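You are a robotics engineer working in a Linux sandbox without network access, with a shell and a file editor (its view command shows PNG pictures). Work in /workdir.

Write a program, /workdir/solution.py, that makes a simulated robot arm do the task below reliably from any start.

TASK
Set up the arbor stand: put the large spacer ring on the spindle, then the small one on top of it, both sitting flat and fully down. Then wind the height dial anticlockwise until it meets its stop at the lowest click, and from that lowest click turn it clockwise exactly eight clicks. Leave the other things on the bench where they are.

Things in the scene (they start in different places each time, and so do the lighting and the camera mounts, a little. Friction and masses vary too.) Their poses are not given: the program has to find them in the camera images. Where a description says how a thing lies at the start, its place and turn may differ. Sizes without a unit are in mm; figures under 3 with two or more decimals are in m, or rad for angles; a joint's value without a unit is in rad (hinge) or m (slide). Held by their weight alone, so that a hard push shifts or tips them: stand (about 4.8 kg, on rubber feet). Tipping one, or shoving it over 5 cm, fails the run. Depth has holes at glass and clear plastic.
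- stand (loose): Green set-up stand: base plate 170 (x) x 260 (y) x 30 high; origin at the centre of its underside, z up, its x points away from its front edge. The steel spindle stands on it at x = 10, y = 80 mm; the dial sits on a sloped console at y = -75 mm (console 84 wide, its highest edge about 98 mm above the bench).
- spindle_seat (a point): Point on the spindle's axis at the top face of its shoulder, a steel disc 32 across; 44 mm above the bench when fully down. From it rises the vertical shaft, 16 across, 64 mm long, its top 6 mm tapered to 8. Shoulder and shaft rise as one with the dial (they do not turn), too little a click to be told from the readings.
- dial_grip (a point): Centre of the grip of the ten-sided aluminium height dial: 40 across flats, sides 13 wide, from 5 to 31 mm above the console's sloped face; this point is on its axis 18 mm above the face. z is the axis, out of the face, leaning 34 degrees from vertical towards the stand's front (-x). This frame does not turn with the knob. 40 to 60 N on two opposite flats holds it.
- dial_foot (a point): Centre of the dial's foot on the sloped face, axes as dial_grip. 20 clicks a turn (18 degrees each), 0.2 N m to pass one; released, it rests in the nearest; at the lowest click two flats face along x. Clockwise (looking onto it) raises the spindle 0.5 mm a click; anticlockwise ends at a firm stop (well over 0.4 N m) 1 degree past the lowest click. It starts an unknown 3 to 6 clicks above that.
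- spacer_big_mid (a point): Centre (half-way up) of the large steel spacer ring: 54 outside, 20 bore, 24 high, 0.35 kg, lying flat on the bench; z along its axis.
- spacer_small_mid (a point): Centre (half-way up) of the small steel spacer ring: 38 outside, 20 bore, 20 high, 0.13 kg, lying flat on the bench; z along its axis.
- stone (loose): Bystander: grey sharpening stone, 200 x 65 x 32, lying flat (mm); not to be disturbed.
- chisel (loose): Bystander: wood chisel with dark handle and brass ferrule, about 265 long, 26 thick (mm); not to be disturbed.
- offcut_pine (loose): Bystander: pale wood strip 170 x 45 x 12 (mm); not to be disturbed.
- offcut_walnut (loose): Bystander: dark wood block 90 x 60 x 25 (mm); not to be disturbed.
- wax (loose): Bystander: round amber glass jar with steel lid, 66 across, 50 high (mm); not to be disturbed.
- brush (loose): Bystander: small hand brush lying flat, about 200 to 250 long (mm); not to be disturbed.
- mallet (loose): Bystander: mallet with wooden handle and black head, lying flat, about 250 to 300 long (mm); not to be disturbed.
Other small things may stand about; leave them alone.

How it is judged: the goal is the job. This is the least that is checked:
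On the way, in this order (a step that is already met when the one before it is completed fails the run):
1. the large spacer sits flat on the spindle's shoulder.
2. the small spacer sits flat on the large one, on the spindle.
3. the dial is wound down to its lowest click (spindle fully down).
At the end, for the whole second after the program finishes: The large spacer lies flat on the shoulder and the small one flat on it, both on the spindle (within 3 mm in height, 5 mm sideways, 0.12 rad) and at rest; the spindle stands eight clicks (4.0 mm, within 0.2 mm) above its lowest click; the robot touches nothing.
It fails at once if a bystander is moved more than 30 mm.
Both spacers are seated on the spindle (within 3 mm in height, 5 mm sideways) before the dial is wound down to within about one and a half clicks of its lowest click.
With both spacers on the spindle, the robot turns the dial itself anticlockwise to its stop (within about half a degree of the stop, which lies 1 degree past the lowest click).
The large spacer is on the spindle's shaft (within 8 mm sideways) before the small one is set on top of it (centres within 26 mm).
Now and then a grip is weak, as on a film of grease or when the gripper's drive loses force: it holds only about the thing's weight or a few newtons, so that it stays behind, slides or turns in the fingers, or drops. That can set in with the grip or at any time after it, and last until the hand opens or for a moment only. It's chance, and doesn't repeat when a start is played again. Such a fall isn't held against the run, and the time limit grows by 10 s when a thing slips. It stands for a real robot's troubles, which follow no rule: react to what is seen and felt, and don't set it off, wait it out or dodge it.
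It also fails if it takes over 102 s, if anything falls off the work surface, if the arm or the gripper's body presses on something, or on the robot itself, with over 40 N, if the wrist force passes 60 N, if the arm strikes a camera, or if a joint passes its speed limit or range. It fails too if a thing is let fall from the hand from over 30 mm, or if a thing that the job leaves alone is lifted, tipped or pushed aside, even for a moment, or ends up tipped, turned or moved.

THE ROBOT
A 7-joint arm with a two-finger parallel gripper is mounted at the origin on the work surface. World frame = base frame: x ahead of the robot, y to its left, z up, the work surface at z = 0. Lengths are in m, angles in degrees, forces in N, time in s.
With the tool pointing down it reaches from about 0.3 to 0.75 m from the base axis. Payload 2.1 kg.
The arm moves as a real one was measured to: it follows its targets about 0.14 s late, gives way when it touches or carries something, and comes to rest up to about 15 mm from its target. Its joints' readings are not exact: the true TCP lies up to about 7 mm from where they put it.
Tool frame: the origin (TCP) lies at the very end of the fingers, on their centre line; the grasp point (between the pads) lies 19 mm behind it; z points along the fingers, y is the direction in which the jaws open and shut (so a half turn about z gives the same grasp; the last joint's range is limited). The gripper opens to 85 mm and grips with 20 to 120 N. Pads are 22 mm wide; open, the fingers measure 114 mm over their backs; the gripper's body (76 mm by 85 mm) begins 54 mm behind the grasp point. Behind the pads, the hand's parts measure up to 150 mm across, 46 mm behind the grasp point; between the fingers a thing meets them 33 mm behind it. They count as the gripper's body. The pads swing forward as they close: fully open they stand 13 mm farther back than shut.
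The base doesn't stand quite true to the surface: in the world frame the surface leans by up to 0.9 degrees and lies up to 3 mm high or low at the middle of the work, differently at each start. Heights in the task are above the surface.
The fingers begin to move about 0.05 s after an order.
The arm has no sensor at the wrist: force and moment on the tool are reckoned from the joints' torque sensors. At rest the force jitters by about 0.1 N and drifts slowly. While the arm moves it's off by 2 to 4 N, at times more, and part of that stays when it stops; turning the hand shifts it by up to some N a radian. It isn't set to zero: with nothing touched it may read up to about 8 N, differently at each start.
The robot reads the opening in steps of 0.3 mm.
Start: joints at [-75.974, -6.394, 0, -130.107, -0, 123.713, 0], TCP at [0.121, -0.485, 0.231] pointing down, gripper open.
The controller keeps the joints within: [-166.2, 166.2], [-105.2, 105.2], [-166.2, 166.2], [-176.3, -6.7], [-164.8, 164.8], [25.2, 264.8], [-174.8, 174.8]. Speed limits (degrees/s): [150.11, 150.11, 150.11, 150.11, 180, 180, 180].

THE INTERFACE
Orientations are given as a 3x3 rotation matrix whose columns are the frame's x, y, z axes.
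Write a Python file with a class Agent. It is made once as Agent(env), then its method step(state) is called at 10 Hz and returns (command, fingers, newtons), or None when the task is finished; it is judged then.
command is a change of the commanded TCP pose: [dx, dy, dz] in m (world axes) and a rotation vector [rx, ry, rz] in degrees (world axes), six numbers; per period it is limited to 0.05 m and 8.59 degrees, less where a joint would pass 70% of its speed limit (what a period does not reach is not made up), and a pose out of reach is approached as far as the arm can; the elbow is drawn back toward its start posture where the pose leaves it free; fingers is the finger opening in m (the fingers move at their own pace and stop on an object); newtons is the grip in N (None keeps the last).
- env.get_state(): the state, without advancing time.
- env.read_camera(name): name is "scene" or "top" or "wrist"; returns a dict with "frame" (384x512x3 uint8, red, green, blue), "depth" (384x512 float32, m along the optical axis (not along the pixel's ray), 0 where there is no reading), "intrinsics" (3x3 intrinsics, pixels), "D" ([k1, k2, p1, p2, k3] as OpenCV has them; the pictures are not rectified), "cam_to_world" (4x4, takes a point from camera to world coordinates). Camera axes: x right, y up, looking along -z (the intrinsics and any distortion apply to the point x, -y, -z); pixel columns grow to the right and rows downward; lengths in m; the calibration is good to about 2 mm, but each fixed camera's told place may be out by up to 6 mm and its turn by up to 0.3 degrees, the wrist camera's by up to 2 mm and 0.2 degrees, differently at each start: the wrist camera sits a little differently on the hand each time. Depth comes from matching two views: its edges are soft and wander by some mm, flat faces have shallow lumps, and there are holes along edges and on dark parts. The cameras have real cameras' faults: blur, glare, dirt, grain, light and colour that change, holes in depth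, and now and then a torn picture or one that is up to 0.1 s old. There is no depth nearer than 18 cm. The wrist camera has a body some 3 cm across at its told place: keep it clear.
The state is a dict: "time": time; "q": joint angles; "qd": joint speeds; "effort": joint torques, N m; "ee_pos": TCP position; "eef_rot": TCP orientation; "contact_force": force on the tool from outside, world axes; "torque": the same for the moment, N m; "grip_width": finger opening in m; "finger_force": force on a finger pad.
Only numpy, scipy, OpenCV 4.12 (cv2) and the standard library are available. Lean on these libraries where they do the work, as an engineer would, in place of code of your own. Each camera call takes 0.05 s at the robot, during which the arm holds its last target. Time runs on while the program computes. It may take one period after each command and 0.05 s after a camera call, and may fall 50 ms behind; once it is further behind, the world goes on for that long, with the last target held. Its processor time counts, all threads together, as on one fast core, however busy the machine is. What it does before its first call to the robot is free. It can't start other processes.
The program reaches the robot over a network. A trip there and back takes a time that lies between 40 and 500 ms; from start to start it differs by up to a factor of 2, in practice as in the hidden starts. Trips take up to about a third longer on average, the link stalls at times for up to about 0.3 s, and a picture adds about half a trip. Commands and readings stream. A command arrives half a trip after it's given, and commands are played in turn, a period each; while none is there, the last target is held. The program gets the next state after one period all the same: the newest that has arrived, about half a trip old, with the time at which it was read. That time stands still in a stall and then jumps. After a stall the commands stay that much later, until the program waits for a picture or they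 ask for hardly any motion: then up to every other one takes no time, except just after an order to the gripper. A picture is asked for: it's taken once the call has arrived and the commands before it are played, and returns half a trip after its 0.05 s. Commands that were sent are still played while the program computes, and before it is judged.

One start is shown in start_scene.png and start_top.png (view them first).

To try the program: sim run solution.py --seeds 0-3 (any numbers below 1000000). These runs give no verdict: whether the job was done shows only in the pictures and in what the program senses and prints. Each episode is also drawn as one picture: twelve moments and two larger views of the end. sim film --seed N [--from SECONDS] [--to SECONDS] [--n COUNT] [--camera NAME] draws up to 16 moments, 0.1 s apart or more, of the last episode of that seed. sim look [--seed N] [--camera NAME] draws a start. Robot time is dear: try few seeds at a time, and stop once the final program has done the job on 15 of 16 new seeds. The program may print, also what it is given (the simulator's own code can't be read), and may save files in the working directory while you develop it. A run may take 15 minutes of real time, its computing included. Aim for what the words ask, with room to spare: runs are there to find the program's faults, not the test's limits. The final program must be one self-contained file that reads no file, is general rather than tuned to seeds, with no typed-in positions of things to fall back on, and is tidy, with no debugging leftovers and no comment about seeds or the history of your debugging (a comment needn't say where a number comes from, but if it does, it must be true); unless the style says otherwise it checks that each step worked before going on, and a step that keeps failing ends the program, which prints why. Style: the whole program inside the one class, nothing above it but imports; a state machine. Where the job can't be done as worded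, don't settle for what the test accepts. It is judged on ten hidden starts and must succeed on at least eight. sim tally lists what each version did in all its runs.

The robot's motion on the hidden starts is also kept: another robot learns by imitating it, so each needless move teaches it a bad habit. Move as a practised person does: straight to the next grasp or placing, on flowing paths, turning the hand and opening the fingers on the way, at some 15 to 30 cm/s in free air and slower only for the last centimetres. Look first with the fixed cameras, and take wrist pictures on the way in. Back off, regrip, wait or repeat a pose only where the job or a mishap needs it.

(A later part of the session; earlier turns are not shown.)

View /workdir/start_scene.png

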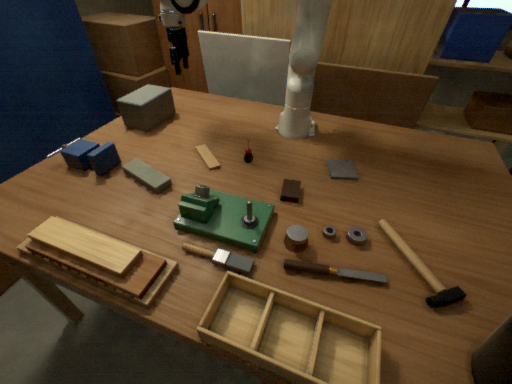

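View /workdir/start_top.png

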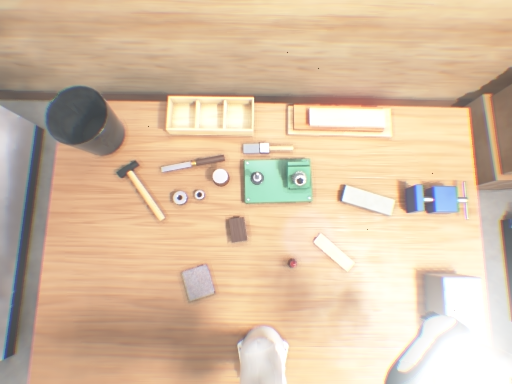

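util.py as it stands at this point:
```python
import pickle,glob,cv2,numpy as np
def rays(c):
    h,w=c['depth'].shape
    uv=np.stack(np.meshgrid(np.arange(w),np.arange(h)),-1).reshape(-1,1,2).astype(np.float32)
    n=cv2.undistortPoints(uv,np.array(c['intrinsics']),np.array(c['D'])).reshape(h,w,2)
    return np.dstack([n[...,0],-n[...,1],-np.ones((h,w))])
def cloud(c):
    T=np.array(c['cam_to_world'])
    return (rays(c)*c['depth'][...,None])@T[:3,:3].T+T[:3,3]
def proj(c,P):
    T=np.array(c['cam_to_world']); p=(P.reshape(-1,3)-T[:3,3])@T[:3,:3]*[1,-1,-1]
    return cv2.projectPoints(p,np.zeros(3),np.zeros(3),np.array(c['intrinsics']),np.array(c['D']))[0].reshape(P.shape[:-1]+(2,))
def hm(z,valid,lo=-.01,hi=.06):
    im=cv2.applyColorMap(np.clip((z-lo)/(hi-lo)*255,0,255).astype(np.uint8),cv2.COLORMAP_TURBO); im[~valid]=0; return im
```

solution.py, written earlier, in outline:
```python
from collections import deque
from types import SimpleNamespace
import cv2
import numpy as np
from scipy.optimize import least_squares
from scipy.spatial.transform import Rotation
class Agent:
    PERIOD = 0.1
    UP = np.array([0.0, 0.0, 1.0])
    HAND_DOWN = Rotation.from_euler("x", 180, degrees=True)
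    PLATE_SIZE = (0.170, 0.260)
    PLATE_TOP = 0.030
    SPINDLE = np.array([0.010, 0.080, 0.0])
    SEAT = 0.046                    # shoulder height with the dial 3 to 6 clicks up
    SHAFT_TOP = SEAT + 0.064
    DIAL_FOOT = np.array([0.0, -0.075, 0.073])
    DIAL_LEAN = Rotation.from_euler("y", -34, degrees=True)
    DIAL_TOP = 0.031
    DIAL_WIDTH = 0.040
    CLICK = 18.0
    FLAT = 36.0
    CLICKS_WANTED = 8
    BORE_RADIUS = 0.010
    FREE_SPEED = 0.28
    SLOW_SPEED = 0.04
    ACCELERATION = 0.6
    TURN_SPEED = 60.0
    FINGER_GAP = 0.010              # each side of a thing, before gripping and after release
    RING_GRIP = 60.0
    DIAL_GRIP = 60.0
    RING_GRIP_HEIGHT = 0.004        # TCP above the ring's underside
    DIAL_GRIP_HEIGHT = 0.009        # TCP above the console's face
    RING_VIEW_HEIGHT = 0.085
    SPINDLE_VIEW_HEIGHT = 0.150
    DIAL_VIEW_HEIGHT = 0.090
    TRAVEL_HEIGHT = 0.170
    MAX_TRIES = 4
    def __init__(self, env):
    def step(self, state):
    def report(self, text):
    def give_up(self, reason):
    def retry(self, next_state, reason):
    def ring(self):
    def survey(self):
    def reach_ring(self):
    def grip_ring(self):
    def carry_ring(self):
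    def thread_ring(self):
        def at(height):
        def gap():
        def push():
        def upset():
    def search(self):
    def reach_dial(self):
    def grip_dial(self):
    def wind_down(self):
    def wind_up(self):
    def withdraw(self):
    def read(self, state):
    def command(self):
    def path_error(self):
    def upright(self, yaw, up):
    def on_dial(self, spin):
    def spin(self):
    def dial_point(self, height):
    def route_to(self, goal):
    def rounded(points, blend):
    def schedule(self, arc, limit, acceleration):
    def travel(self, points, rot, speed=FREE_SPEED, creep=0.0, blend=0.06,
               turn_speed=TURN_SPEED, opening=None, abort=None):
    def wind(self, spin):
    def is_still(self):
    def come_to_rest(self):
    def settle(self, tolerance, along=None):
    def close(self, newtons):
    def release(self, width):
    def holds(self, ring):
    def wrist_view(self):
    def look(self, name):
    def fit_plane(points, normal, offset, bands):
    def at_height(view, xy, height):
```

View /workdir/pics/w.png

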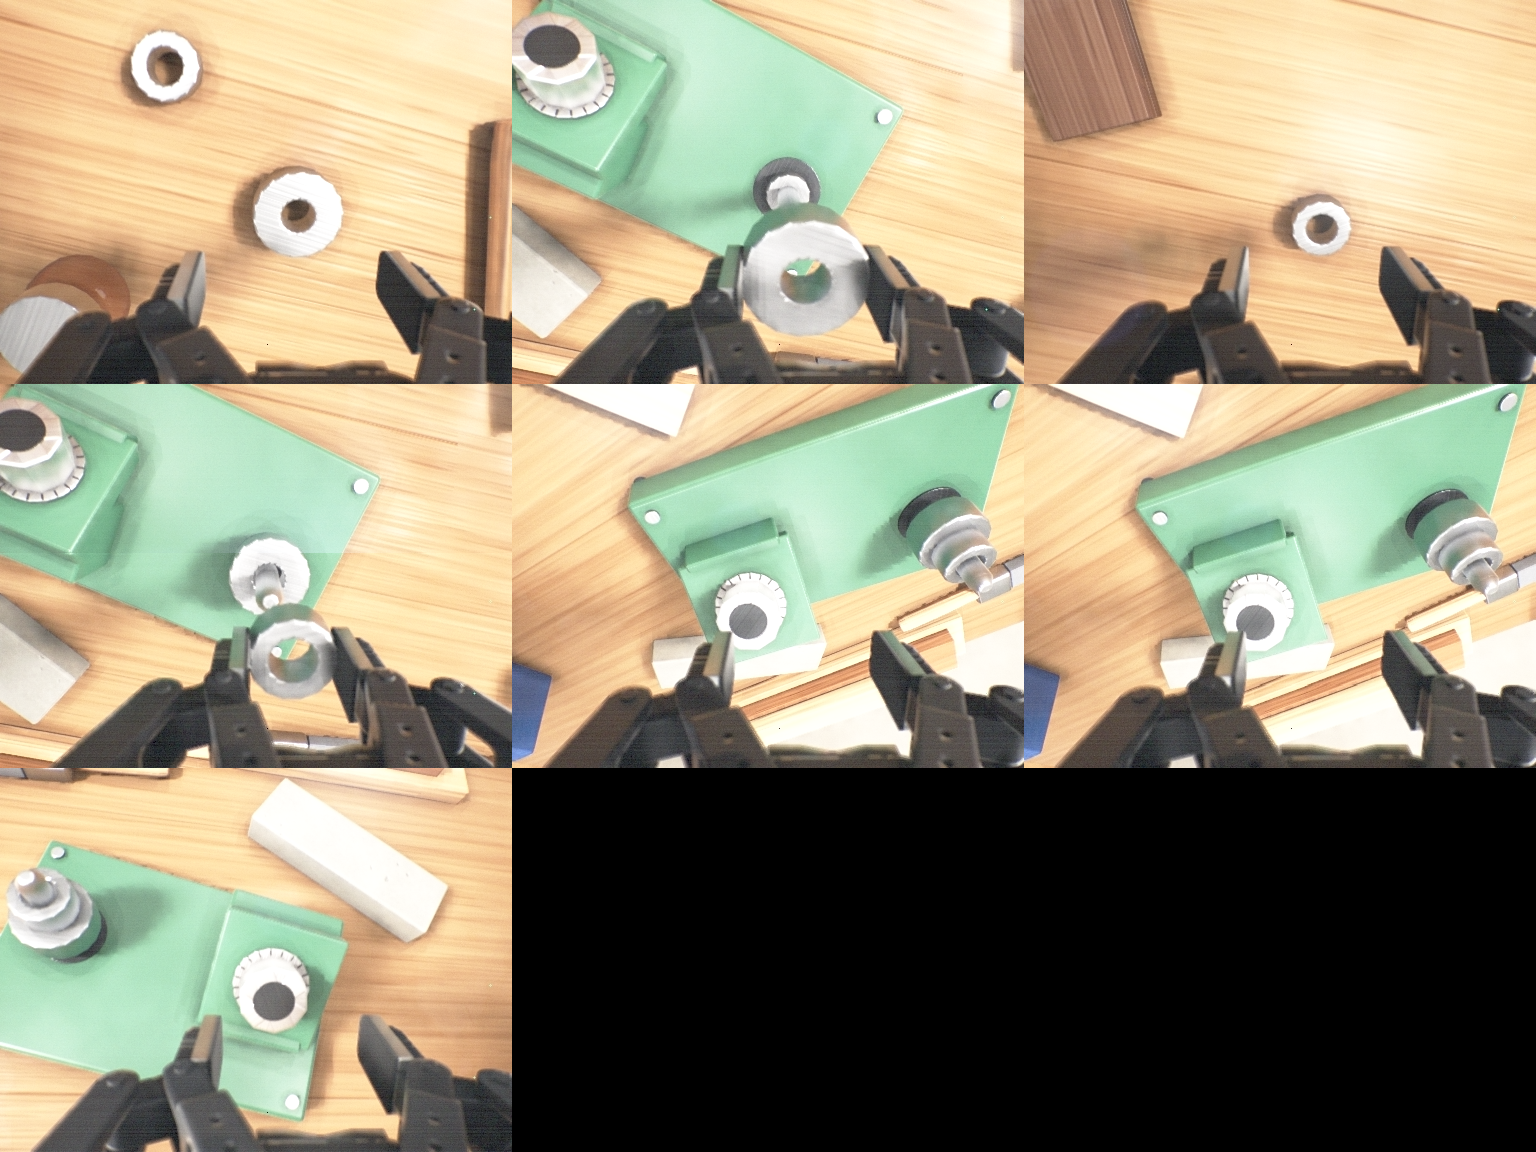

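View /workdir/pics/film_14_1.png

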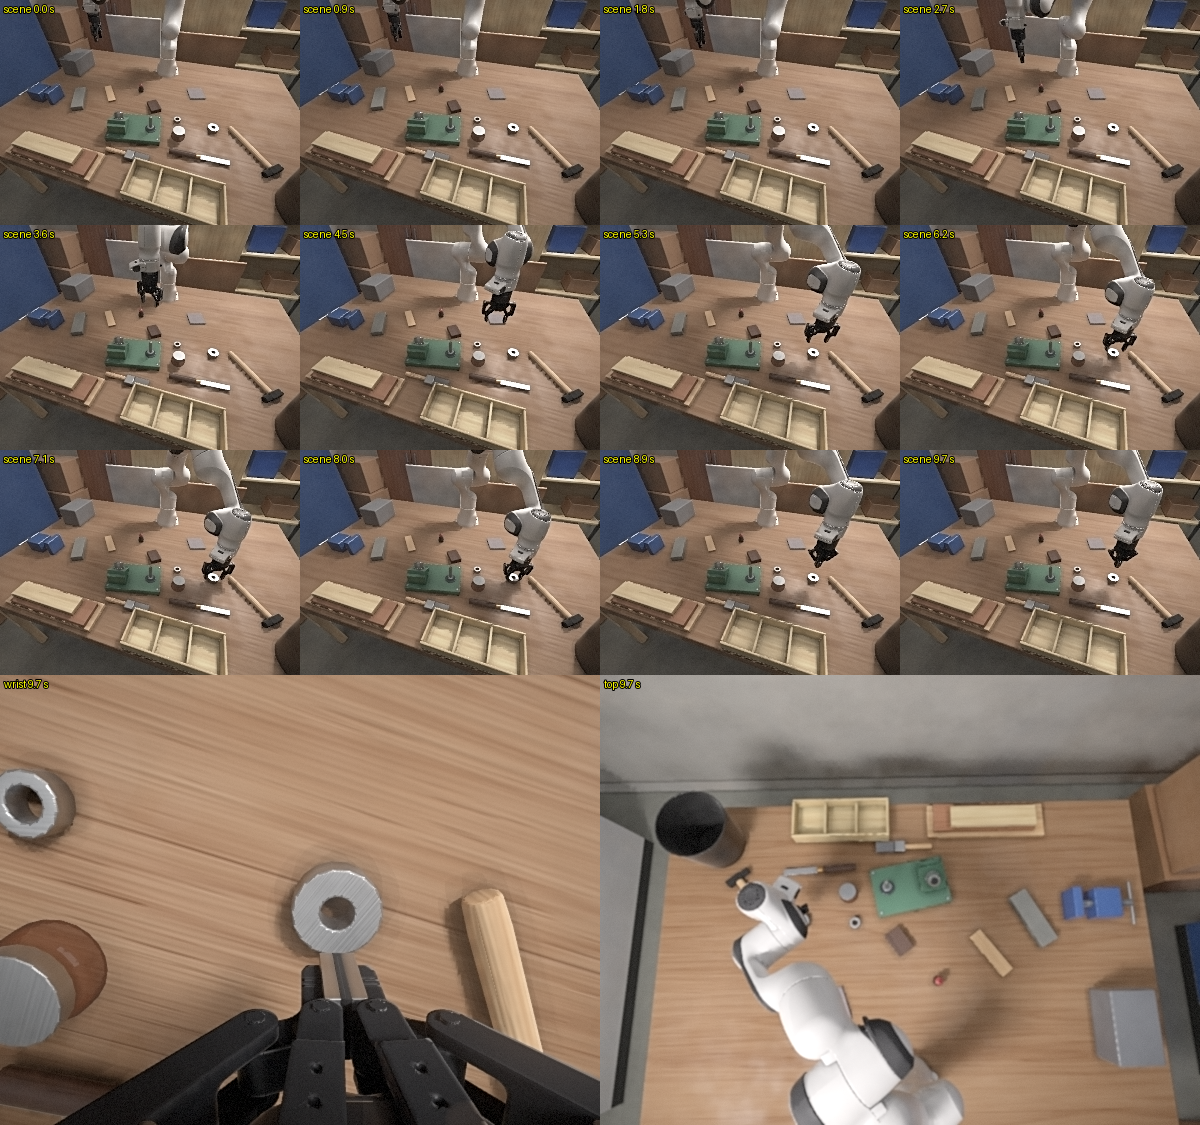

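```bash
cd /workdir; cat > kin.py <<'E'
from util import *
from scipy.spatial.transform import Rotation as Rot
np.set_printoptions(precision=1,suppress=True,linewidth=220,formatter={'float':lambda x:'%6.1f'%x})
A=[0,0,0,.0825,-.0825,0,.088];D=[.333,0,.316,0,.384,0,0];AL=np.radians([0,-90,90,90,-90,90,90])
TOOL=np.eye(4)
def fk(q):
    T=np.eye(4);zs=[];os=[]
    for a,d,al,t in zip(A,D,AL,q):
        ca,sa,c,s=np.cos(al),np.sin(al),np.cos(t),np.sin(t)
        T=T@np.array([[c,-s,0,a],[s*ca,c*ca,-sa,-d*sa],[s*sa,c*sa,ca,d*ca],[0,0,0,1]]);zs.append(T[:3,2]);os.append(T[:3,3])
    T=T@TOOL;zs=np.array(zs)
    return T,np.vstack([np.cross(zs,T[:3,3]-np.array(os)).T,zs.T])
log,_=pickle.load(open('data/e1_0.pkl','rb'));st=log[0][0]
T=np.eye(4);T[:3,:3]=st['eef_rot'];T[:3,3]=st['ee_pos'];Q0=np.radians(st['q']);TOOL=np.linalg.inv(fk(Q0)[0])@T
def ik(q,p,R,k,w=np.ones(7)):
    q=q.copy();T,J=fk(q);q+=(np.eye(7)-np.linalg.pinv(J)@J)@(k*w*(Q0-q))
    for i in range(4):
        T,J=fk(q);e=np.r_[p-T[:3,3],Rot.from_matrix(R@T[:3,:3].T).as_rotvec()]
        q+=J.T@np.linalg.solve(J@J.T+1e-5*np.eye(6),e)
    return q
if __name__=='__main__':
  print(TOOL*1000)
  for name,w in (('all',np.ones(7)),('q3',np.eye(7)[2]),('1-4',np.r_[1,1,1,1,0,0,0]),('2-4',np.r_[0,1,1,1,0,0,0])):
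   for k in (0,.03,.06,.1,.15,.2,.3):
    er=[]
    for s in (0,1):
      log,_=pickle.load(open('data/e1_%d.pkl'%s,'rb'));q=Q0;qs=[]
      for st,p,R in log: q=ik(q,p,R,k,w);qs.append(np.degrees(q))
      er.append(np.array(qs)[:-4]-np.array([l[0]['q'] for l in log])[4:])
    print(name,k,np.sqrt((np.vstack(er)**2).mean(0)))
E
python3 kin.py; python3 - <<'E'
import pickle,glob,numpy as np
np.set_printoptions(precision=1,suppress=True,linewidth=220)
log,_=pickle.load(open(glob.glob('/workdir/data/r_*5124*')[0],'rb'))
for l in log[::2]:
    if 30<l[0]['time']<36: print('%.1f'%l[0]['time'],l[0]['q'],l[4][:3]*1000,np.degrees(l[4][3:]))
E
```

```text
[[1000.0    0.0    0.0    0.0]
 [   0.0 1000.0   -0.0   -0.0]
 [  -0.0    0.0 1000.0  280.4]
 [   0.0    0.0    0.0 1000.0]]
all 0 [  58.1    9.2   55.7    2.9   42.9    5.7   31.4]
all 0.03 [  35.8    3.3   35.5    2.0   13.0    3.4    8.8]
all 0.06 [  38.0    4.0   36.5    2.6   22.4    4.1   16.2]
all 0.1 [  38.8    4.5   36.8    2.5   27.9    4.1   20.5]
all 0.15 [  39.3    4.9   37.1    2.4   30.3    4.1   22.4]
all 0.2 [  39.6    5.0   37.2    2.3   31.4    4.0   23.2]
all 0.3 [  39.8    5.2   37.3    2.3   32.4    4.0   24.0]
q3 0 [  58.1    9.2   55.7    2.9   42.9    5.7   31.4]
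q3 0.03 [  13.0    1.7   13.4    1.1    6.1    1.6    5.7]
q3 0.06 [   5.0    1.2    5.5    1.1    4.5    1.6    5.0]
q3 0.1 [   3.6    1.2    4.1    1.1    4.2    1.5    4.9]
q3 0.15 [   5.8    1.3    6.2    1.1    4.5    1.5    4.9]
q3 0.2 [   7.4    1.3    7.8    1.1    4.7    1.6    5.1]
q3 0.3 [   9.1    1.4    9.6    1.1    5.1    1.6    5.2]
1-4 0 [  58.1    9.2   55.7    2.9   42.9    5.7   31.4]
1-4 0.03 [  35.3    3.6   35.6    1.2   10.5    2.7    7.6]
1-4 0.06 [  33.1    3.1   33.5    1.2    9.6    2.5    7.1]
1-4 0.1 [  32.5    2.9   32.8    1.1    9.2    2.4    7.0]
1-4 0.15 [  32.3    2.7   32.6    1.1    9.0    2.4    6.9]
1-4 0.2 [  32.2    2.7   32.4    1.1    9.0    2.4    6.8]
1-4 0.3 [  32.1    2.6   32.3    1.1    8.9    2.4    6.8]
2-4 0 [  58.1    9.2   55.7    2.9   42.9    5.7   31.4]
2-4 0.03 [  11.0    1.6   11.4    1.1    5.6    1.6    5.5]
2-4 0.06 [   3.9    1.2    4.5    1.1    4.3    1.6    4.9]
2-4 0.1 [   4.1    1.2    4.5    1.1    4.2    1.5    4.9]
2-4 0.15 [   6.4    1.3    6.9    1.1    4.6    1.6    5.0]
2-4 0.2 [   7.9    1.4    8.4    1.1    4.9    1.6    5.1]
2-4 0.3 [   9.5    1.4   10.0    1.1    5.2    1.6    5.3]
30.0 [  -8.3   22.4   -2.1 -117.9    2.2  141.2  -25.1] [-3.3 -2.6  6.4] [-0.3 -0.5  0.3]
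30.1 [  -8.4   22.4   -2.  -117.9    2.2  141.3  -25.1] [-0.9 -3.2  5.2] [-0.4 -0.4  0. ]
30.4 [  -8.4   22.4   -2.  -117.8    2.1  141.3  -25.1] [ 0.1 -3.4  5.2] [-0.4 -0.3 -0.1]
30.6 [  -8.4   21.4   -2.  -116.5    2.   138.9  -25. ] [ 0.8 -3.7  5.2] [-0.5 -0.1 -0.4]
30.8 [  -8.7   17.7   -2.  -115.9    2.   136.7  -23. ] [-1.1 -3.3  5.5] [-0.5  0.4 -0.4]
31.0 [  -9.8   14.    -2.1 -118.3    2.3  138.2  -20.5] [-3.5 -1.2  4.4] [-0.2  0.7 -0.5]
31.2 [ -10.9   11.4   -2.5 -123.     3.8  143.2  -18.8] [-5.9  1.2  3.6] [ 0.2  0.8 -0.6]
31.4 [ -11.8    9.1   -2.8 -128.2    6.1  149.2  -17.2] [-8.3  3.6  4.5] [ 0.6  0.7 -0.5]
31.6 [ -12.5    7.    -2.8 -132.8    9.2  154.8  -16.4] [-10.7   5.7   6.2] [ 0.8  0.6 -0.4]
31.8 [ -13.1    4.9   -2.8 -137.7   13.8  160.9  -16.3] [-12.2   6.7   8.2] [ 0.8  0.4 -0.2]
32.0 [ -13.2    3.1   -2.8 -141.8   19.8  166.5  -16.9] [-12.8   6.5   9.8] [0.5 0.1 0.2]
32.2 [ -13.2    1.4   -2.3 -145.4   30.6  172.   -22.4] [-12.5   5.2  10.7] [ 0.1 -0.2  0.5]
32.4 [ -12.3    0.2   -2.2 -147.3   51.   176.7  -37.1] [-10.8   4.   10.8] [-0.4 -0.6  0.7]
33.0 [ -10.5   -1.1   -4.7 -147.3   75.   178.2  -59.9] [-8.4  2.6 10.5] [-0.6 -0.9  0.6]
33.5 [ -10.3   -1.1   -4.7 -146.8   77.6  178.3  -62.3] [-6.   1.1  9.8] [-0.6 -1.   0.4]
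33.7 [ -10.3   -1.1   -4.7 -146.4   80.1  178.3  -64.6] [-3.6  0.   8.4] [-0.5 -0.9  0.2]
33.9 [ -10.3    0.6   -5.4 -144.2   86.5  177.9  -70. ] [-1.2  0.9  7.4] [-0.6 -0.5  0.3]
34.1 [ -10.9    4.2   -5.9 -141.2   89.4  177.2  -66.2] [1.2 0.4 6. ] [-0.9 -0.1  0.7]
34.3 [ -11.2    6.9   -5.9 -139.1   89.8  177.   -56.3] [ 3.6 -1.8  3.7] [-0.9 -0.1  1. ]
34.5 [ -11.6    8.7   -5.9 -137.5   91.1  176.6  -47.2] [ 5.1 -3.9  1.9] [-0.9 -0.2  1.2]
34.7 [ -12.4   10.7   -5.9 -135.6   93.6  175.8  -38.5] [ 5.8 -5.   0.8] [-0.9 -0.2  1.3]
34.9 [ -13.1   13.2   -5.9 -133.3   96.9  175.   -34.9] [ 5.5 -5.   1.1] [-0.9 -0.2  1.3]
35.1 [ -13.3   16.    -5.9 -131.    99.   174.6  -34.9] [ 4.8 -4.7  2.1] [-0.5 -0.4  0.8]
35.3 [ -13.3   17.3   -5.9 -129.8   99.9  174.5  -34.9] [ 4.9 -4.8  2.2] [-0.  -0.6  0.4]
35.5 [ -13.3   17.5   -5.9 -129.6  100.4  174.4  -34.9] [ 4.9 -4.8  2.2] [-0.  -0.6  0.4]
35.7 [ -13.3   17.5   -6.2 -129.8  100.7  174.3  -34.9] [ 4.9 -4.8  2.2] [-0.  -0.6  0.4]
35.9 [ -13.3   17.5   -6.2 -129.8  100.8  174.3  -34.9] [ 4.9 -4.8  2.2] [-0.  -0.6  0.4]
```

```bash
cd /workdir; cat > kin2.py <<'E'
from kin import *
from solution import Agent
w=np.eye(7)[2]
def run(x,y,yaw):
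    a=Agent(None); rot=Rot.from_euler('z',yaw,degrees=True); o=np.r_[x,y,0]
    a.spindle=o+rot.apply(a.SPINDLE);a.dial_foot=o+rot.apply(a.DIAL_FOOT);a.dial_rot=rot*a.DIAL_LEAN
    a.ref_pos=a.spindle+[0,0,.075];a.ref_rot=a.upright(15,a.UP)
    q=np.radians([0,15,0,-120,0,135,-15])
    for i in range(30): q=ik(q,a.ref_pos,a.ref_rot.as_matrix(),.08,w)
    out=''
    def go(g,hold):
        nonlocal q,out; mx=np.zeros(7)
        for _ in g:
            n=ik(q,a.ref_pos,a.ref_rot.as_matrix(),.08,w);mx=np.maximum(mx,abs(n-q));q=n
        for i in range(hold): q=ik(q,a.ref_pos,a.ref_rot.as_matrix(),.08,w)
        out+=' | q5,6,7 %4.0f %4.0f %4.0f v %3.0f'%(*np.degrees(q[4:]),np.degrees(mx.max())*10)
    above=a.dial_foot+a.dial_rot.apply([0,.03,.09]);lift=a.ref_pos+a.UP*(above[2]-a.ref_pos[2])
    go(a.travel([lift,above],a.on_dial(-18),blend=.03,turn_speed=30),4)
    go(a.travel([a.dial_point(.05),a.dial_point(.009)],a.on_dial(-18),creep=.012),10)
    a.ref_spin=-18;go(a.wind(60),3);go(a.wind(-90),3)
    go(a.travel([a.dial_point(.09)],a.ref_rot),3)
    print(x,y,yaw,'az %.0f'%np.degrees(np.arctan2(*a.dial_foot[1::-1])),out)
for x in (.51,.58,.67):
  for y in (0,-.1,-.2):
    for yaw in (-15,-7,0,15): run(x,y,yaw)
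E
python3 kin2.py
```

```text
0.51 0 -15 az -8  | q5,6,7  -42  191   69 v 105 | q5,6,7  -45  212   76 v 189 | q5,6,7  -61  241   35 v  40 | q5,6,7  -55  219  162 v  50 | q5,6,7  -79  207  175 v  76
0.51 0 -7 az -8  | q5,6,7   -9  193   28 v  50 | q5,6,7   -1  205   16 v  50 | q5,6,7   -7  206  -56 v  53 | q5,6,7    2  205   85 v  55 | q5,6,7  -25  193  107 v  78
0.51 0 0 az -8  | q5,6,7   14  192   -2 v  74 | q5,6,7   38  207  -35 v 405 | q5,6,7   42  208 -116 v  51 | q5,6,7   57  260  -27 v  44 | q5,6,7   64  272  -29 v  24
0.51 0 15 az -8  | q5,6,7   79  175  -77 v 142 | q5,6,7  105  167 -102 v  56 | q5,6,7  105  168 -181 v  57 | q5,6,7  105  169  -32 v  58 | q5,6,7   80  168   -8 v  58
0.51 -0.1 -15 az -19  | q5,6,7    7  193   11 v  33 | q5,6,7  -21  205   30 v 120 | q5,6,7  -23  205  -46 v  54 | q5,6,7   -6  204   88 v  53 | q5,6,7  -50  194  123 v 114
0.51 -0.1 -7 az -19  | q5,6,7   52  192  -40 v 159 | q5,6,7   51  207  -55 v 164 | q5,6,7   46  205 -127 v  46 | q5,6,7   58  260  -35 v  45 | q5,6,7   64  272  -38 v  23
0.51 -0.1 0 az -19  | q5,6,7   85  177  -77 v 141 | q5,6,7  110  170 -103 v  55 | q5,6,7  110  170 -181 v  57 | q5,6,7  110  172  -33 v  57 | q5,6,7   83  171   -6 v  62
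0.51 -0.1 15 az -18  | q5,6,7   71  162  -82 v  90 | q5,6,7   89  161  -99 v  42 | q5,6,7   88  162 -177 v  57 | q5,6,7   88  162  -27 v  58 | q5,6,7   70  158  -12 v  42
0.51 -0.2 -15 az -29  | q5,6,7   89  179  -74 v 138 | q5,6,7  113  174 -101 v  58 | q5,6,7  113  173 -179 v  56 | q5,6,7  116  177  -34 v  56 | q5,6,7   86  175   -3 v  73
0.51 -0.2 -7 az -29  | q5,6,7   81  172  -76 v 101 | q5,6,7  100  169  -97 v  46 | q5,6,7  100  169 -175 v  57 | q5,6,7  100  170  -26 v  58 | q5,6,7   78  168   -5 v  50
0.51 -0.2 0 az -28  | q5,6,7   75  165  -79 v  82 | q5,6,7   91  164  -95 v  40 | q5,6,7   90  165 -173 v  57 | q5,6,7   90  165  -23 v  58 | q5,6,7   72  162   -8 v  42
0.51 -0.2 15 az -27  | q5,6,7   64  152  -86 v  66 | q5,6,7   75  155  -95 v  37 | q5,6,7   74  156 -173 v  56 | q5,6,7   75  154  -24 v  58 | q5,6,7   62  150  -14 v  29
0.58 0 -15 az -7  | q5,6,7  -88  178  108 v 142 | q5,6,7 -127  180  146 v 105 | q5,6,7 -144  183   89 v  45 | q5,6,7 -122  177  210 v  54 | q5,6,7  -91  181  180 v  76
0.58 0 -7 az -7  | q5,6,7  -93  185  103 v 276 | q5,6,7 -141  183  150 v 150 | q5,6,7 -176  185  114 v  28 | q5,6,7 -129  180  206 v  46 | q5,6,7  -96  188  174 v 110
0.58 0 0 az -7  | q5,6,7   90  184  -66 v 275 | q5,6,7  119  179 -100 v  77 | q5,6,7  116  177 -174 v  54 | q5,6,7  148  186  -65 v  50 | q5,6,7  156  193  -76 v 106
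0.58 0 15 az -7  | q5,6,7   77  170  -73 v 135 | q5,6,7   93  170  -91 v  39 | q5,6,7   93  169 -169 v  57 | q5,6,7   93  170  -19 v  58 | q5,6,7   75  168   -2 v  43
0.58 -0.1 -15 az -17  | q5,6,7  -88  187   96 v 351 | q5,6,7 -138  184  144 v 214 | q5,6,7 -174  186  109 v  27 | q5,6,7 -125  181  200 v  46 | q5,6,7  -81  189  157 v 174
0.58 -0.1 -7 az -17  | q5,6,7   85  181  -65 v 189 | q5,6,7  111  178  -95 v  70 | q5,6,7  110  176 -171 v  55 | q5,6,7  119  183  -36 v  54 | q5,6,7   82  179    6 v 114
0.58 -0.1 0 az -17  | q5,6,7   80  175  -69 v 131 | q5,6,7   99  173  -91 v  48 | q5,6,7   99  173 -168 v  56 | q5,6,7   99  174  -19 v  58 | q5,6,7   77  173    2 v  49
0.58 -0.1 15 az -16  | q5,6,7   70  162  -78 v  91 | q5,6,7   80  163  -89 v  37 | q5,6,7   80  164 -166 v  56 | q5,6,7   81  162  -17 v  58 | q5,6,7   67  159   -6 v  31
0.58 -0.2 -15 az -26  | q5,6,7   77  180  -59 v 145 | q5,6,7  101  179  -87 v  65 | q5,6,7  101  177 -163 v  56 | q5,6,7  101  180  -16 v  57 | q5,6,7   76  178   10 v  61
0.58 -0.2 -7 az -26  | q5,6,7   74  173  -67 v 100 | q5,6,7   89  173  -84 v  38 | q5,6,7   90  172 -162 v  57 | q5,6,7   90  172  -12 v  58 | q5,6,7   73  170    4 v  40
0.58 -0.2 0 az -25  | q5,6,7   71  167  -71 v  85 | q5,6,7   81  168  -84 v  36 | q5,6,7   81  168 -161 v  56 | q5,6,7   83  166  -12 v  58 | q5,6,7   69  164   -0 v  32
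0.58 -0.2 15 az -24  | q5,6,7   62  154  -80 v  67 | q5,6,7   68  157  -86 v  35 | q5,6,7   66  158 -163 v  56 | q5,6,7   71  155  -15 v  58 | q5,6,7   61  151   -8 v  27
0.67 0 -15 az -6  | q5,6,7  -44  182   73 v  90 | q5,6,7  -39  191   68 v  37 | q5,6,7  -78  189   26 v  32 | q5,6,7   -9  191  112 v  44 | q5,6,7   -6  186  109 v  57
0.67 0 -7 az -6  | q5,6,7   -6  186   28 v  41 | q5,6,7   -7  191   25 v  48 | q5,6,7  -42  191  -20 v  33 | q5,6,7   30  191   64 v  33 | q5,6,7   30  185   66 v  33
0.67 0 0 az -6  | q5,6,7   27  185  -10 v  63 | q5,6,7   23  190  -13 v  35 | q5,6,7  -17  190  -55 v  31 | q5,6,7   54  189   31 v  34 | q5,6,7   53  181   36 v  35
0.67 0 15 az -6  | q5,6,7   59  172  -57 v  98 | q5,6,7   67  173  -67 v  34 | q5,6,7   62  175 -142 v  54 | q5,6,7   76  168    0 v  57 | q5,6,7   65  166    9 v  30
0.67 -0.1 -15 az -15  | q5,6,7    1  185   21 v  38 | q5,6,7    0  191   18 v  46 | q5,6,7  -37  190  -26 v  32 | q5,6,7   36  190   58 v  33 | q5,6,7   35  184   61 v  34
0.67 -0.1 -7 az -15  | q5,6,7   35  183  -20 v  59 | q5,6,7   35  188  -26 v  35 | q5,6,7   -5  189  -68 v  31 | q5,6,7   67  184   19 v  36 | q5,6,7   58  179   30 v  34
0.67 -0.1 0 az -15  | q5,6,7   53  178  -45 v  86 | q5,6,7   64  180  -59 v  35 | q5,6,7   45  183 -122 v  49 | q5,6,7   77  173    6 v  56 | q5,6,7   64  171   17 v  31
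0.67 -0.1 15 az -14  | q5,6,7   57  164  -64 v  79 | q5,6,7   62  165  -70 v  34 | q5,6,7   57  167 -145 v  54 | q5,6,7   70  161   -2 v  57 | q5,6,7   61  158    4 v  28
0.67 -0.2 -15 az -23  | q5,6,7   32  182  -17 v  40 | q5,6,7   34  186  -24 v  34 | q5,6,7   -4  187  -69 v  33 | q5,6,7   64  181   23 v  42 | q5,6,7   55  177   33 v  32
0.67 -0.2 -7 az -23  | q5,6,7   49  176  -42 v  67 | q5,6,7   56  177  -52 v  34 | q5,6,7   34  181 -113 v  46 | q5,6,7   72  171   10 v  55 | q5,6,7   61  169   19 v  30
0.67 -0.2 0 az -22  | q5,6,7   53  170  -53 v  64 | q5,6,7   59  171  -61 v  34 | q5,6,7   48  174 -132 v  51 | q5,6,7   70  165    5 v  56 | q5,6,7   61  163   12 v  29
0.67 -0.2 15 az -22  | q5,6,7   51  156  -67 v  60 | q5,6,7   54  157  -70 v  33 | q5,6,7   48  160 -145 v  54 | q5,6,7   63  153   -2 v  57 | q5,6,7   57  150    1 v  26
```

```bash
cd /workdir; cat > ex2_tail.py <<'E'

import os,pickle
Base=Agent
CASES=[(.53,0),(.53,4),(.585,-1),(.585,3),(.63,0)]
class Agent(Base):
    def survey(a):
        for k in range(len(CASES)):
            try: os.close(os.open('data/lock%d'%k,os.O_CREAT|os.O_EXCL)); break
            except OSError: pass
        r,dl=CASES[k]; a.trimming=False; a.L=[]
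        az=-45; rot=Rotation.from_euler('z',az+dl,degrees=True)
        a.dial_foot=np.r_[r*np.cos(np.radians(az)),r*np.sin(np.radians(az)),.073];a.dial_rot=rot*a.DIAL_LEAN
        sp=a.dial_foot+rot.apply([.01,.155,0]);sp[2]=.15
        yield from a.travel([sp],a.upright(az+30,a.UP))
        for i in range(12): yield
        above=a.dial_foot+a.dial_rot.apply([0,.02,.09])
        yield from a.travel([above],a.on_dial(-18),turn_speed=30)
        for i in range(5): yield
        yield from a.travel([a.dial_point(.05),a.dial_point(.009)],a.on_dial(-18),creep=.012)
        for i in range(10): yield
        a.ref_spin=-18
        yield from a.wind(54)
        for i in range(3): yield
        yield from a.wind(-90)
        for i in range(5): yield
        yield from a.travel([a.dial_point(.09)],a.ref_rot)
        for i in range(5): yield
        pickle.dump(a.L,open('data/e2_%d.pkl'%k,'wb'))
    def command(a):
        a.L.append((a.state,a.ref_pos,a.ref_rot.as_matrix())); return Base.command(a)
E
cat solution.py ex2_tail.py > ex2.py; sim run ex2.py --seeds 0-4 | grep -v drawn
cat > kin3.py <<'E'
from kin import *
for k in range(5):
    log=pickle.load(open('data/e2_%d.pkl'%k,'rb'));q=Q0;qs=[]
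    for st,p,R in log: q=ik(q,p,R,.08,np.eye(7)[2]);qs.append(np.degrees(q))
    print(k)
    for i in range(35,len(log),5):
        st=log[i][0];_,p,R=log[i-3]
        print(i,st['q'],qs[i-3][[2,4]],(st['ee_pos']-p)*1000,Rot.from_matrix(st['eef_rot']@R.T).as_rotvec(degrees=True))
E
python3 kin3.py
```

```text
seed 0: ran (16.57 s)
  peaks (forces smoothed over 0.04 s; joint_speed as a share of its limit): {'wrist_N': 1.14, 'joint_speed': 0.33}
seed 1: ran (16.51 s)
  peaks (forces smoothed over 0.04 s; joint_speed as a share of its limit): {'wrist_N': 1.13, 'joint_speed': 0.69}
seed 2: ran (16.46 s)
  peaks (forces smoothed over 0.04 s; joint_speed as a share of its limit): {'wrist_N': 1.17, 'joint_speed': 0.69}
seed 3: ran (16.67 s)
  peaks (forces smoothed over 0.04 s; joint_speed as a share of its limit): {'wrist_N': 1.62, 'joint_speed': 0.7}
seed 4: ran (16.84 s)
  peaks (forces smoothed over 0.04 s; joint_speed as a share of its limit): {'wrist_N': 1.11, 'joint_speed': 0.44}
5 run
0
35 [ -39.5    9.6   10.7 -123.8   -2.4  133.0  -12.5] [   9.4   -2.2] [  -4.8    2.3   -2.2] [   0.1    0.2    0.2]
40 [ -39.2    7.6    6.3 -127.9   -1.4  136.4  -14.4] [   6.0   -0.1] [  13.9   -4.9   -8.9] [   0.1    1.1   -0.0]
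45 [ -39.3    0.6    3.8 -140.1    2.3  150.0  -10.2] [   3.7    3.3] [  10.8   -3.1   -7.1] [   0.3    1.3    2.1]
50 [ -39.6   -3.7    2.9 -150.1    4.4  164.6   -1.5] [   3.0    5.2] [  10.5   -1.9   -7.7] [   0.3    1.3    2.1]
55 [ -42.8   -5.8    4.8 -158.9    4.3  180.0   10.1] [   6.3    2.8] [   9.4   -1.9   -7.5] [   0.7    0.9    1.5]
60 [ -52.9   -6.6   12.7 -165.8    3.6  192.2   18.2] [  12.9    2.3] [   6.9    0.4   -9.5] [   0.7    0.9    1.1]
65 [ -52.9   -7.0   12.6 -166.0    3.6  192.3   18.4] [  12.4    3.2] [   5.9   -0.2   -7.3] [   0.6    0.6    0.8]
70 [ -53.9    0.5   11.2 -164.2    3.7  198.7   16.3] [  10.4    4.4] [  -5.3   15.9   14.9] [   0.1   -0.1    0.1]
75 [ -53.6   10.5    9.5 -158.9    3.9  202.6   14.5] [   8.0    4.7] [  -4.6    6.0    0.4] [   0.9    0.1   -0.2]
80 [ -52.1   10.7    8.0 -158.7    3.9  202.6   14.5] [   6.8    3.9] [  -3.9    5.0   -0.1] [   0.7    0.3   -0.2]
85 [ -50.8   10.7    6.7 -158.7    3.9  202.6   14.5] [   5.7    3.3] [  -4.6    4.4   -0.3] [   0.6    0.5   -0.1]
90 [ -47.2   10.7    2.6 -158.7    1.7  202.7    2.8] [   1.2    0.7] [  -4.3    4.6   -0.6] [   1.5   -0.5   -2.1]
95 [ -41.8   10.7   -3.6 -158.7   -1.7  202.7  -21.1] [  -5.0   -2.9] [  -4.5    4.3   -0.5] [   1.9   -0.9   -3.1]
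100 [ -38.0   10.7   -8.0 -158.7   -4.2  202.7  -43.1] [  -9.6   -5.6] [  -4.4    4.4   -0.0] [   2.1   -1.1   -3.5]
105 [ -37.6   10.7   -8.4 -158.7   -4.4  202.7  -48.7] [  -8.6   -5.0] [  -4.2    4.5    0.0] [   0.9    0.1   -0.9]
110 [ -39.9   10.7   -5.4 -158.7   -2.9  202.7  -39.0] [  -3.5   -2.0] [  -2.0    6.7   -0.3] [  -1.4    2.4    4.3]
115 [ -45.8   10.7    1.3 -158.7    0.8  202.7  -14.7] [   3.3    1.9] [  -2.0    6.7   -0.6] [  -1.8    2.8    5.3]
120 [ -50.8   10.7    7.1 -158.7    4.1  202.7   11.7] [   9.0    5.2] [  -2.1    6.8   -0.2] [  -1.6    2.6    4.9]
125 [ -54.7   10.7   11.7 -158.7    6.8  202.7   37.6] [  13.9    8.2] [  -2.3    6.8    0.5] [  -1.9    2.8    5.3]
130 [ -58.2   10.7   15.7 -158.7    9.2  202.7   64.8] [  18.2   10.8] [  -2.5    6.8    1.2] [  -1.8    2.7    4.9]
135 [ -59.1   10.7   16.7 -158.7    9.7  202.7   79.5] [  17.9   10.6] [  -2.6    6.8    1.2] [  -0.2    1.1    1.6]
140 [ -58.1   10.7   15.1 -158.7    9.3  202.7   80.8] [  15.3    8.7] [  -5.2    2.2   -1.3] [   0.1    0.9    0.3]
145 [ -57.9    1.7   12.1 -162.0   -5.0  197.5   93.3] [  11.2  -10.6] [  21.8   -9.5  -22.3] [   0.7   -0.4    1.2]
1
35 [ -39.5    7.9   11.0 -126.0   -1.9  133.5  -12.6] [   9.4   -1.9] [  -4.9    2.9   -1.8] [   0.2    0.1    0.3]
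40 [ -39.0    6.8    6.7 -128.7   -1.4  135.9  -14.6] [   5.8    0.3] [  17.1   -1.7   -7.9] [   0.3    1.6    0.6]
45 [ -39.4   -0.2    3.7 -141.0    3.5  149.9  -12.5] [   3.5    4.7] [  12.2   -2.6   -7.2] [   0.5    1.9    2.8]
50 [ -39.4   -4.6    2.5 -151.2    8.7  165.1   -7.3] [   2.3    9.9] [  11.1   -1.9   -7.7] [   0.5    1.9    2.8]
55 [ -36.6   -6.4   -0.4 -159.8   17.6  181.2   -4.7] [  -2.1   20.2] [   6.8   -6.0   -7.2] [   0.1    2.1    2.3]
60 [ -19.7   -7.1  -18.9 -165.5   20.8  192.3   -2.3] [ -20.5   20.5] [  -0.3   -6.3   -9.2] [  -0.2    1.8    0.2]
65 [ -18.5   -7.5  -20.6 -165.5   19.0  192.4   -1.0] [ -22.3   17.4] [   0.8   -4.7   -5.0] [  -0.1    1.3    0.2]
70 [  -3.9   -0.1  -48.5 -163.3  -25.3  198.6   33.3] [ -46.5  -38.7] [  -6.6   22.7   30.1] [   0.9   -1.4    0.4]
75 [ -13.1    9.2  -39.1 -158.7  -29.5  202.3   39.5] [ -38.4  -35.6] [  -2.2   14.9   15.8] [   0.0    0.4    0.3]
80 [ -19.8    9.2  -31.5 -158.6  -26.3  202.3   37.4] [ -33.3  -32.0] [  -0.1   14.1   13.2] [   0.5   -0.0   -0.4]
85 [ -25.2    9.2  -25.4 -158.6  -23.1  202.3   33.9] [ -28.9  -29.0] [   0.9   12.9   11.6] [   0.5   -0.1   -0.5]
90 [ -27.2    9.2  -23.5 -158.6  -22.6  202.3   16.0] [ -29.8  -29.7] [   0.3   12.1   11.0] [   2.2   -1.5   -3.7]
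95 [ -27.3    9.2  -23.5 -158.6  -22.6  202.3  -12.1] [ -32.3  -31.3] [  -0.3   11.5   11.0] [   2.2   -1.6   -3.9]
100 [ -28.2    9.2  -22.7 -158.6  -22.9  202.3  -34.7] [ -32.9  -31.7] [  -0.6   11.7   10.6] [   1.7   -1.1   -2.7]
105 [ -32.6    9.2  -18.3 -158.6  -22.7  202.3  -38.3] [ -28.2  -28.6] [   0.4   13.2    9.4] [   0.7   -0.1    0.3]
110 [ -38.9    9.2  -11.0 -158.6  -18.2  202.3  -25.4] [ -19.0  -22.8] [   1.6   10.3    9.5] [  -1.6    1.6    4.1]
115 [ -45.1    9.2   -3.5 -158.6  -13.5  202.3   -1.1] [  -9.7  -17.3] [   3.7    8.8   10.3] [  -2.2    1.7    4.6]
120 [ -50.1    9.2    2.6 -158.6   -9.4  202.3   24.4] [  -1.9  -12.8] [   5.3    7.7   11.5] [  -2.4    1.6    4.5]
125 [ -54.2    9.2    7.5 -158.6   -6.2  202.1   50.2] [   4.6   -9.0] [   6.0    7.4   11.9] [  -2.7    1.8    4.8]
130 [ -57.8    9.2   11.8 -158.6   -3.7  201.7   76.9] [  10.0   -5.8] [   6.0    7.7   11.7] [  -2.2    1.7    4.1]
135 [ -58.6    9.2   12.6 -158.6   -3.4  201.6   86.7] [   9.8   -6.0] [   5.7    7.7   11.5] [  -0.5    0.3    0.9]
140 [ -58.6    8.9   12.3 -158.7   -3.8  201.3   87.7] [   8.8   -8.3] [   8.4    3.0    4.0] [  -0.2    0.1    0.2]
145 [ -53.5   -5.5   -3.2 -161.9  -42.2  192.1  117.6] [   0.2  -44.4] [   9.0   -6.1    0.6] [  -0.2    0.7    0.4]
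2
35 [ -39.9   18.4   10.1 -111.4   -5.0  129.8  -11.8] [   9.2   -3.8] [  -3.2    0.1   -3.8] [  -0.7    0.1   -0.3]
40 [ -39.5   16.9    6.4 -114.5   -3.1  131.7  -14.7] [   6.4   -1.4] [  19.9   -2.6   -8.5] [   0.1    1.7    0.9]
45 [ -40.0    9.4    3.7 -127.9    0.9  146.0  -10.7] [   3.9    2.1] [  13.2   -4.0   -7.2] [   0.4    2.0    3.3]
50 [ -40.0    4.8    2.2 -138.7    2.5  161.1   -1.5] [   2.3    3.5] [  11.8   -3.5   -8.0] [   0.3    2.1    3.3]
55 [ -40.1    2.4    0.4 -147.8   -3.0  176.4   14.9] [   0.2   -6.9] [  12.6   -1.8   -7.8] [   0.6    1.9    2.8]
60 [ -45.8    1.6   -4.4 -149.6  -54.0  184.0   64.7] [  -6.3  -88.4] [  15.8    7.4   -7.4] [   1.1    2.7    3.6]
65 [ -46.2    1.4   -4.8 -149.6  -55.5  184.2   66.2] [  -5.2  -88.5] [  12.0    4.3   -6.5] [   1.1    2.5    3.0]
70 [ -45.2    6.3  -10.2 -141.0  -92.2  186.2   99.9] [   5.3 -128.2] [  -3.4   22.4   27.9] [  -0.3    1.8    2.6]
75 [ -55.4   15.9    1.5 -130.9 -108.2  184.7  116.3] [   9.0 -132.3] [   9.1   15.8   12.0] [   0.6    2.1    2.8]
80 [ -63.6   16.4    9.9 -130.7 -108.3  182.8  115.8] [   8.4 -133.0] [  12.2   12.1   13.4] [   0.4    1.4    2.3]
85 [ -68.2   16.8   14.6 -130.7 -108.1  181.7  114.3] [   7.9 -133.6] [  13.4   10.2   14.0] [   0.2    1.3    2.6]
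90 [ -69.8   17.0   16.2 -130.8 -106.6  181.2  102.8] [   3.9 -139.6] [  15.1    8.4   14.6] [   2.6   -1.3   -2.9]
95 [ -69.3   17.0   15.7 -131.0 -105.4  181.0   75.2] [  -0.3 -151.2] [  13.5    7.0   13.3] [   3.2   -1.6   -4.5]
100 [ -67.5   17.0   14.4 -131.0 -105.4  180.4   48.9] [  -2.0 -162.7] [  14.6    8.2   11.1] [   2.1   -0.4   -3.1]
105 [ -67.4   17.0   14.5 -131.0 -105.4  180.0   41.3] [  -2.1 -163.9] [  14.9    7.7   10.8] [  -0.0    1.8    0.9]
110 [ -69.3   17.0   16.6 -131.1 -105.4  179.4   48.4] [  -1.2 -155.9] [  16.2    7.8   12.3] [  -3.8    5.5    8.9]
115 [ -73.6   17.0   20.5 -131.6 -104.4  179.3   74.0] [   2.2 -143.2] [  14.8    7.8   14.5] [  -4.0    5.7   10.3]
120 [ -77.7   17.7   24.4 -131.6 -104.4  179.0  102.3] [   8.2 -133.2] [  14.8    7.9   14.6] [  -3.5    5.1   10.3]
125 [ -82.9   18.5   29.6 -131.7 -106.3  178.1  132.4] [  14.9 -126.9] [  14.4    8.4   14.5] [  -3.4    4.5   10.3]
130 [ -89.4   19.9   36.2 -131.7 -109.7  176.2  163.7] [  20.7 -123.1] [  14.1    7.9   14.7] [  -3.7    3.7    9.9]
135 [-109.1   27.6   56.7 -134.2 -110.0  166.0  174.6] [  20.9 -123.0] [   9.7    7.2   10.9] [  -2.0    1.7    4.5]
140 [-110.9   29.2   58.4 -134.2 -110.0  165.5  174.6] [  18.2 -124.2] [  12.8    7.1    9.4] [  -1.1    0.6    3.9]
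145 [-119.1   21.5   64.9 -138.2  -98.9  174.7  169.0] [   2.9 -100.6] [  39.3   -1.2   -3.4] [   2.1   -3.4    4.0]
3
35 [ -39.8   16.8   10.2 -113.9   -4.6  130.6  -11.9] [   9.3   -3.5] [  -3.3    0.2   -3.7] [  -0.7    0.1   -0.2]
40 [ -39.7   15.1    6.1 -117.3   -2.5  133.1  -14.8] [   6.2   -1.0] [  16.7   -3.8   -8.6] [   0.0    1.3    0.3]
45 [ -40.3    7.9    3.6 -130.4    2.3  148.1  -11.9] [   3.9    3.5] [  12.1   -3.9   -7.3] [   0.2    1.5    2.5]
50 [ -40.4    3.6    2.4 -141.2    6.7  163.7   -5.5] [   2.7    7.8] [  11.5   -2.6   -8.0] [   0.2    1.5    2.4]
55 [ -40.2    1.7    2.2 -150.1   15.0  180.0   -1.4] [   2.2   15.7] [   8.5   -4.4   -7.9] [   0.4    1.3    1.6]
60 [ -32.8    1.3    0.3 -150.6   53.3  186.0  -29.0] [   1.0   89.3] [   8.7    1.0   -6.0] [   0.8    2.1    1.7]
65 [ -32.6    1.3    0.4 -150.1   58.1  186.0  -33.0] [   0.7   92.4] [   5.2    1.0   -3.6] [   0.8    1.9    1.3]
70 [ -34.8   10.5    1.5 -135.6  104.7  184.1  -81.4] [  -8.1  123.6] [  -0.4   15.4   20.0] [   0.5    0.9    2.0]
75 [ -27.1   17.0   -7.5 -130.5  108.7  181.8  -85.2] [  -9.0  126.5] [   4.4    5.6    5.1] [   0.6    1.8    2.1]
80 [ -21.9   17.1  -13.0 -130.5  108.7  180.5  -84.9] [  -8.1  127.2] [   6.5    2.5    8.6] [  -0.0    1.6    2.5]
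85 [ -18.4   17.5  -16.5 -130.5  108.7  179.7  -84.2] [  -7.5  127.6] [   7.9    2.0    8.6] [   0.1    1.3    1.9]
90 [ -13.1   18.3  -21.5 -130.5  108.1  178.9  -99.4] [ -12.2  124.4] [  10.0    1.4    8.9] [   1.4   -0.1   -1.7]
95 [  -7.5   19.3  -27.1 -130.6  108.1  178.0 -126.1] [ -17.6  121.6] [  11.0    0.4    9.3] [   1.0    0.1   -2.0]
100 [  -3.0   20.2  -31.5 -130.8  108.1  177.0 -147.8] [ -20.1  120.5] [  11.0    0.3    9.2] [   0.0    0.9   -0.9]
105 [  -2.6   20.3  -31.9 -130.8  108.1  177.0 -149.9] [ -17.2  121.7] [  11.0    0.4    9.0] [  -1.1    2.0    1.3]
110 [  -4.2   20.3  -30.1 -130.8  108.1  177.0 -131.8] [  -9.8  126.0] [  11.7    3.7    4.8] [  -1.9    3.3    4.4]
115 [  -8.9   20.3  -25.6 -130.7  108.1  177.5 -103.8] [  -1.8  133.2] [   7.6    4.9   -3.5] [  -1.1    3.7    4.5]
120 [ -12.6   19.8  -22.2 -130.5  108.1  177.8  -76.3] [   4.1  143.3] [   8.0    4.3   -3.6] [  -0.9    3.4    5.1]
125 [ -15.1   19.3  -20.0 -130.4  109.3  177.8  -49.9] [   7.1  155.8] [   7.8    4.1   -3.5] [  -1.0    3.1    5.8]
130 [ -16.3   19.2  -19.1 -129.9  112.9  177.8  -25.9] [   8.2  169.0] [   7.6    4.0   -3.2] [  -1.3    2.6    5.9]
135 [ -16.1   19.2  -19.7 -129.9  113.6  177.7  -17.5] [   8.3  172.0] [   5.4    1.1   -2.2] [  -0.4    1.5    3.2]
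140 [ -13.6   18.9  -22.2 -129.9  113.2  177.5  -15.9] [   9.3  171.9] [  11.7   -4.4   -4.8] [  -0.5    1.0    2.5]
145 [ -13.2    5.7  -20.4 -141.3   86.3  183.0    9.5] [  25.7  174.8] [  19.7  -12.6   -3.9] [  -0.9    1.0    2.0]
4
35 [ -39.7   25.1    9.5 -101.2   -5.8  126.1  -12.2] [   9.2   -4.8] [  -3.0    0.4   -4.0] [  -0.7    0.1   -0.5]
40 [ -39.1   25.1    8.3 -101.2   -5.1  126.1  -13.1] [   7.0   -3.1] [  33.7   11.5   -4.1] [  -0.5    0.4   -0.1]
45 [ -39.9   19.3    4.2 -111.9   -1.2  135.8  -14.8] [   4.4    1.0] [  22.0   -2.9   -7.8] [   1.1    4.3    6.4]
50 [ -40.1   13.0    2.3 -124.9    2.1  151.4   -7.2] [   2.4    3.7] [  17.7   -2.2   -7.6] [   1.1    4.2    6.4]
55 [ -40.1    9.4    1.0 -135.1    3.2  166.6    2.3] [  -0.5    2.7] [  16.7   -2.5   -8.0] [   1.1    4.4    6.4]
60 [ -34.1    7.9   -7.9 -143.8   -4.6  182.3   20.6] [ -23.4  -11.4] [  21.3   -2.0   -7.8] [   0.8    3.7    4.7]
65 [ -23.4    7.3  -21.0 -147.8   -8.3  188.0   27.4] [ -22.5  -10.3] [   2.5   -5.7   -8.4] [  -0.3    1.1    0.5]
70 [ -27.9    7.3  -16.4 -147.8   -8.3  188.2   27.4] [  -8.7  -13.6] [  -1.0   22.6   23.7] [   0.1    0.7    0.5]
75 [ -40.1   17.6   -6.6 -142.6   -9.4  193.4   27.4] [  -7.0  -13.3] [ -10.0   11.8    7.1] [   0.6    0.6   -0.5]
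80 [ -40.9   20.2   -5.6 -140.4   -9.3  193.9   27.3] [  -6.6  -12.7] [  -2.1    7.8   -1.0] [   0.7    0.5   -0.1]
85 [ -41.4   20.2   -4.8 -140.4   -8.0  193.9   26.1] [  -6.3  -12.1] [  -1.9    7.6   -0.9] [   0.6    0.5   -0.1]
90 [ -41.6   20.2   -4.5 -140.4   -7.3  193.9   22.7] [  -8.3  -15.9] [  -1.7    7.5   -0.8] [   3.7   -2.6   -6.7]
95 [ -41.1   20.2   -6.8 -140.2  -14.2  194.0    5.5] [ -13.8  -26.8] [  -4.8    5.2   -0.5] [   5.8   -4.7  -11.1]
100 [ -38.5   20.4  -10.9 -139.7  -22.3  194.0  -15.0] [ -18.7  -36.9] [  -4.5    5.9    0.2] [   5.4   -4.3  -10.3]
105 [ -37.6   20.6  -12.4 -139.4  -24.8  194.1  -29.3] [ -19.1  -37.9] [  -4.6    5.3   -0.0] [   1.2   -0.1   -1.4]
110 [ -37.6   20.7  -11.2 -139.4  -20.3  194.1  -31.6] [ -16.1  -31.6] [  -1.1    4.6    0.9] [  -2.9    3.6    6.6]
115 [ -41.3   20.9   -4.8 -139.4   -6.8  194.1  -21.3] [  -9.4  -18.2] [   2.3    1.2    1.0] [  -5.6    5.9   11.8]
120 [ -45.2   20.9    1.7 -139.4    5.6  194.1   -3.5] [  -2.9   -5.5] [   2.5    1.4    0.6] [  -5.4    5.7   11.5]
125 [ -48.4   20.9    7.0 -139.4   15.6  194.1   16.2] [   3.4    6.6] [   0.3    3.9   -1.0] [  -5.1    5.8   11.6]
130 [ -51.0   20.9   11.1 -139.3   23.6  194.3   37.1] [   9.4   18.1] [  -2.3    6.6   -1.9] [  -5.1    6.2   12.1]
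135 [ -52.8   20.9   13.9 -138.9   28.8  194.3   57.9] [  12.5   24.2] [  -2.2    7.0   -0.3] [  -1.7    2.7    4.9]
140 [ -52.8   20.9   13.5 -138.9   27.1  194.3   64.4] [  11.9   23.1] [  -1.4    5.6    0.6] [   0.2    0.5    0.6]
145 [ -52.4   20.0   12.0 -139.4   22.9  194.3   68.4] [  10.9   23.8] [  20.5  -21.3  -41.2] [  -0.1    0.0    0.3]
150 [ -48.8    7.1    8.2 -146.8   21.2  188.7   71.6] [   7.4   24.6] [   7.9   -7.1   -3.5] [  -0.4   -0.2    0.4]
```

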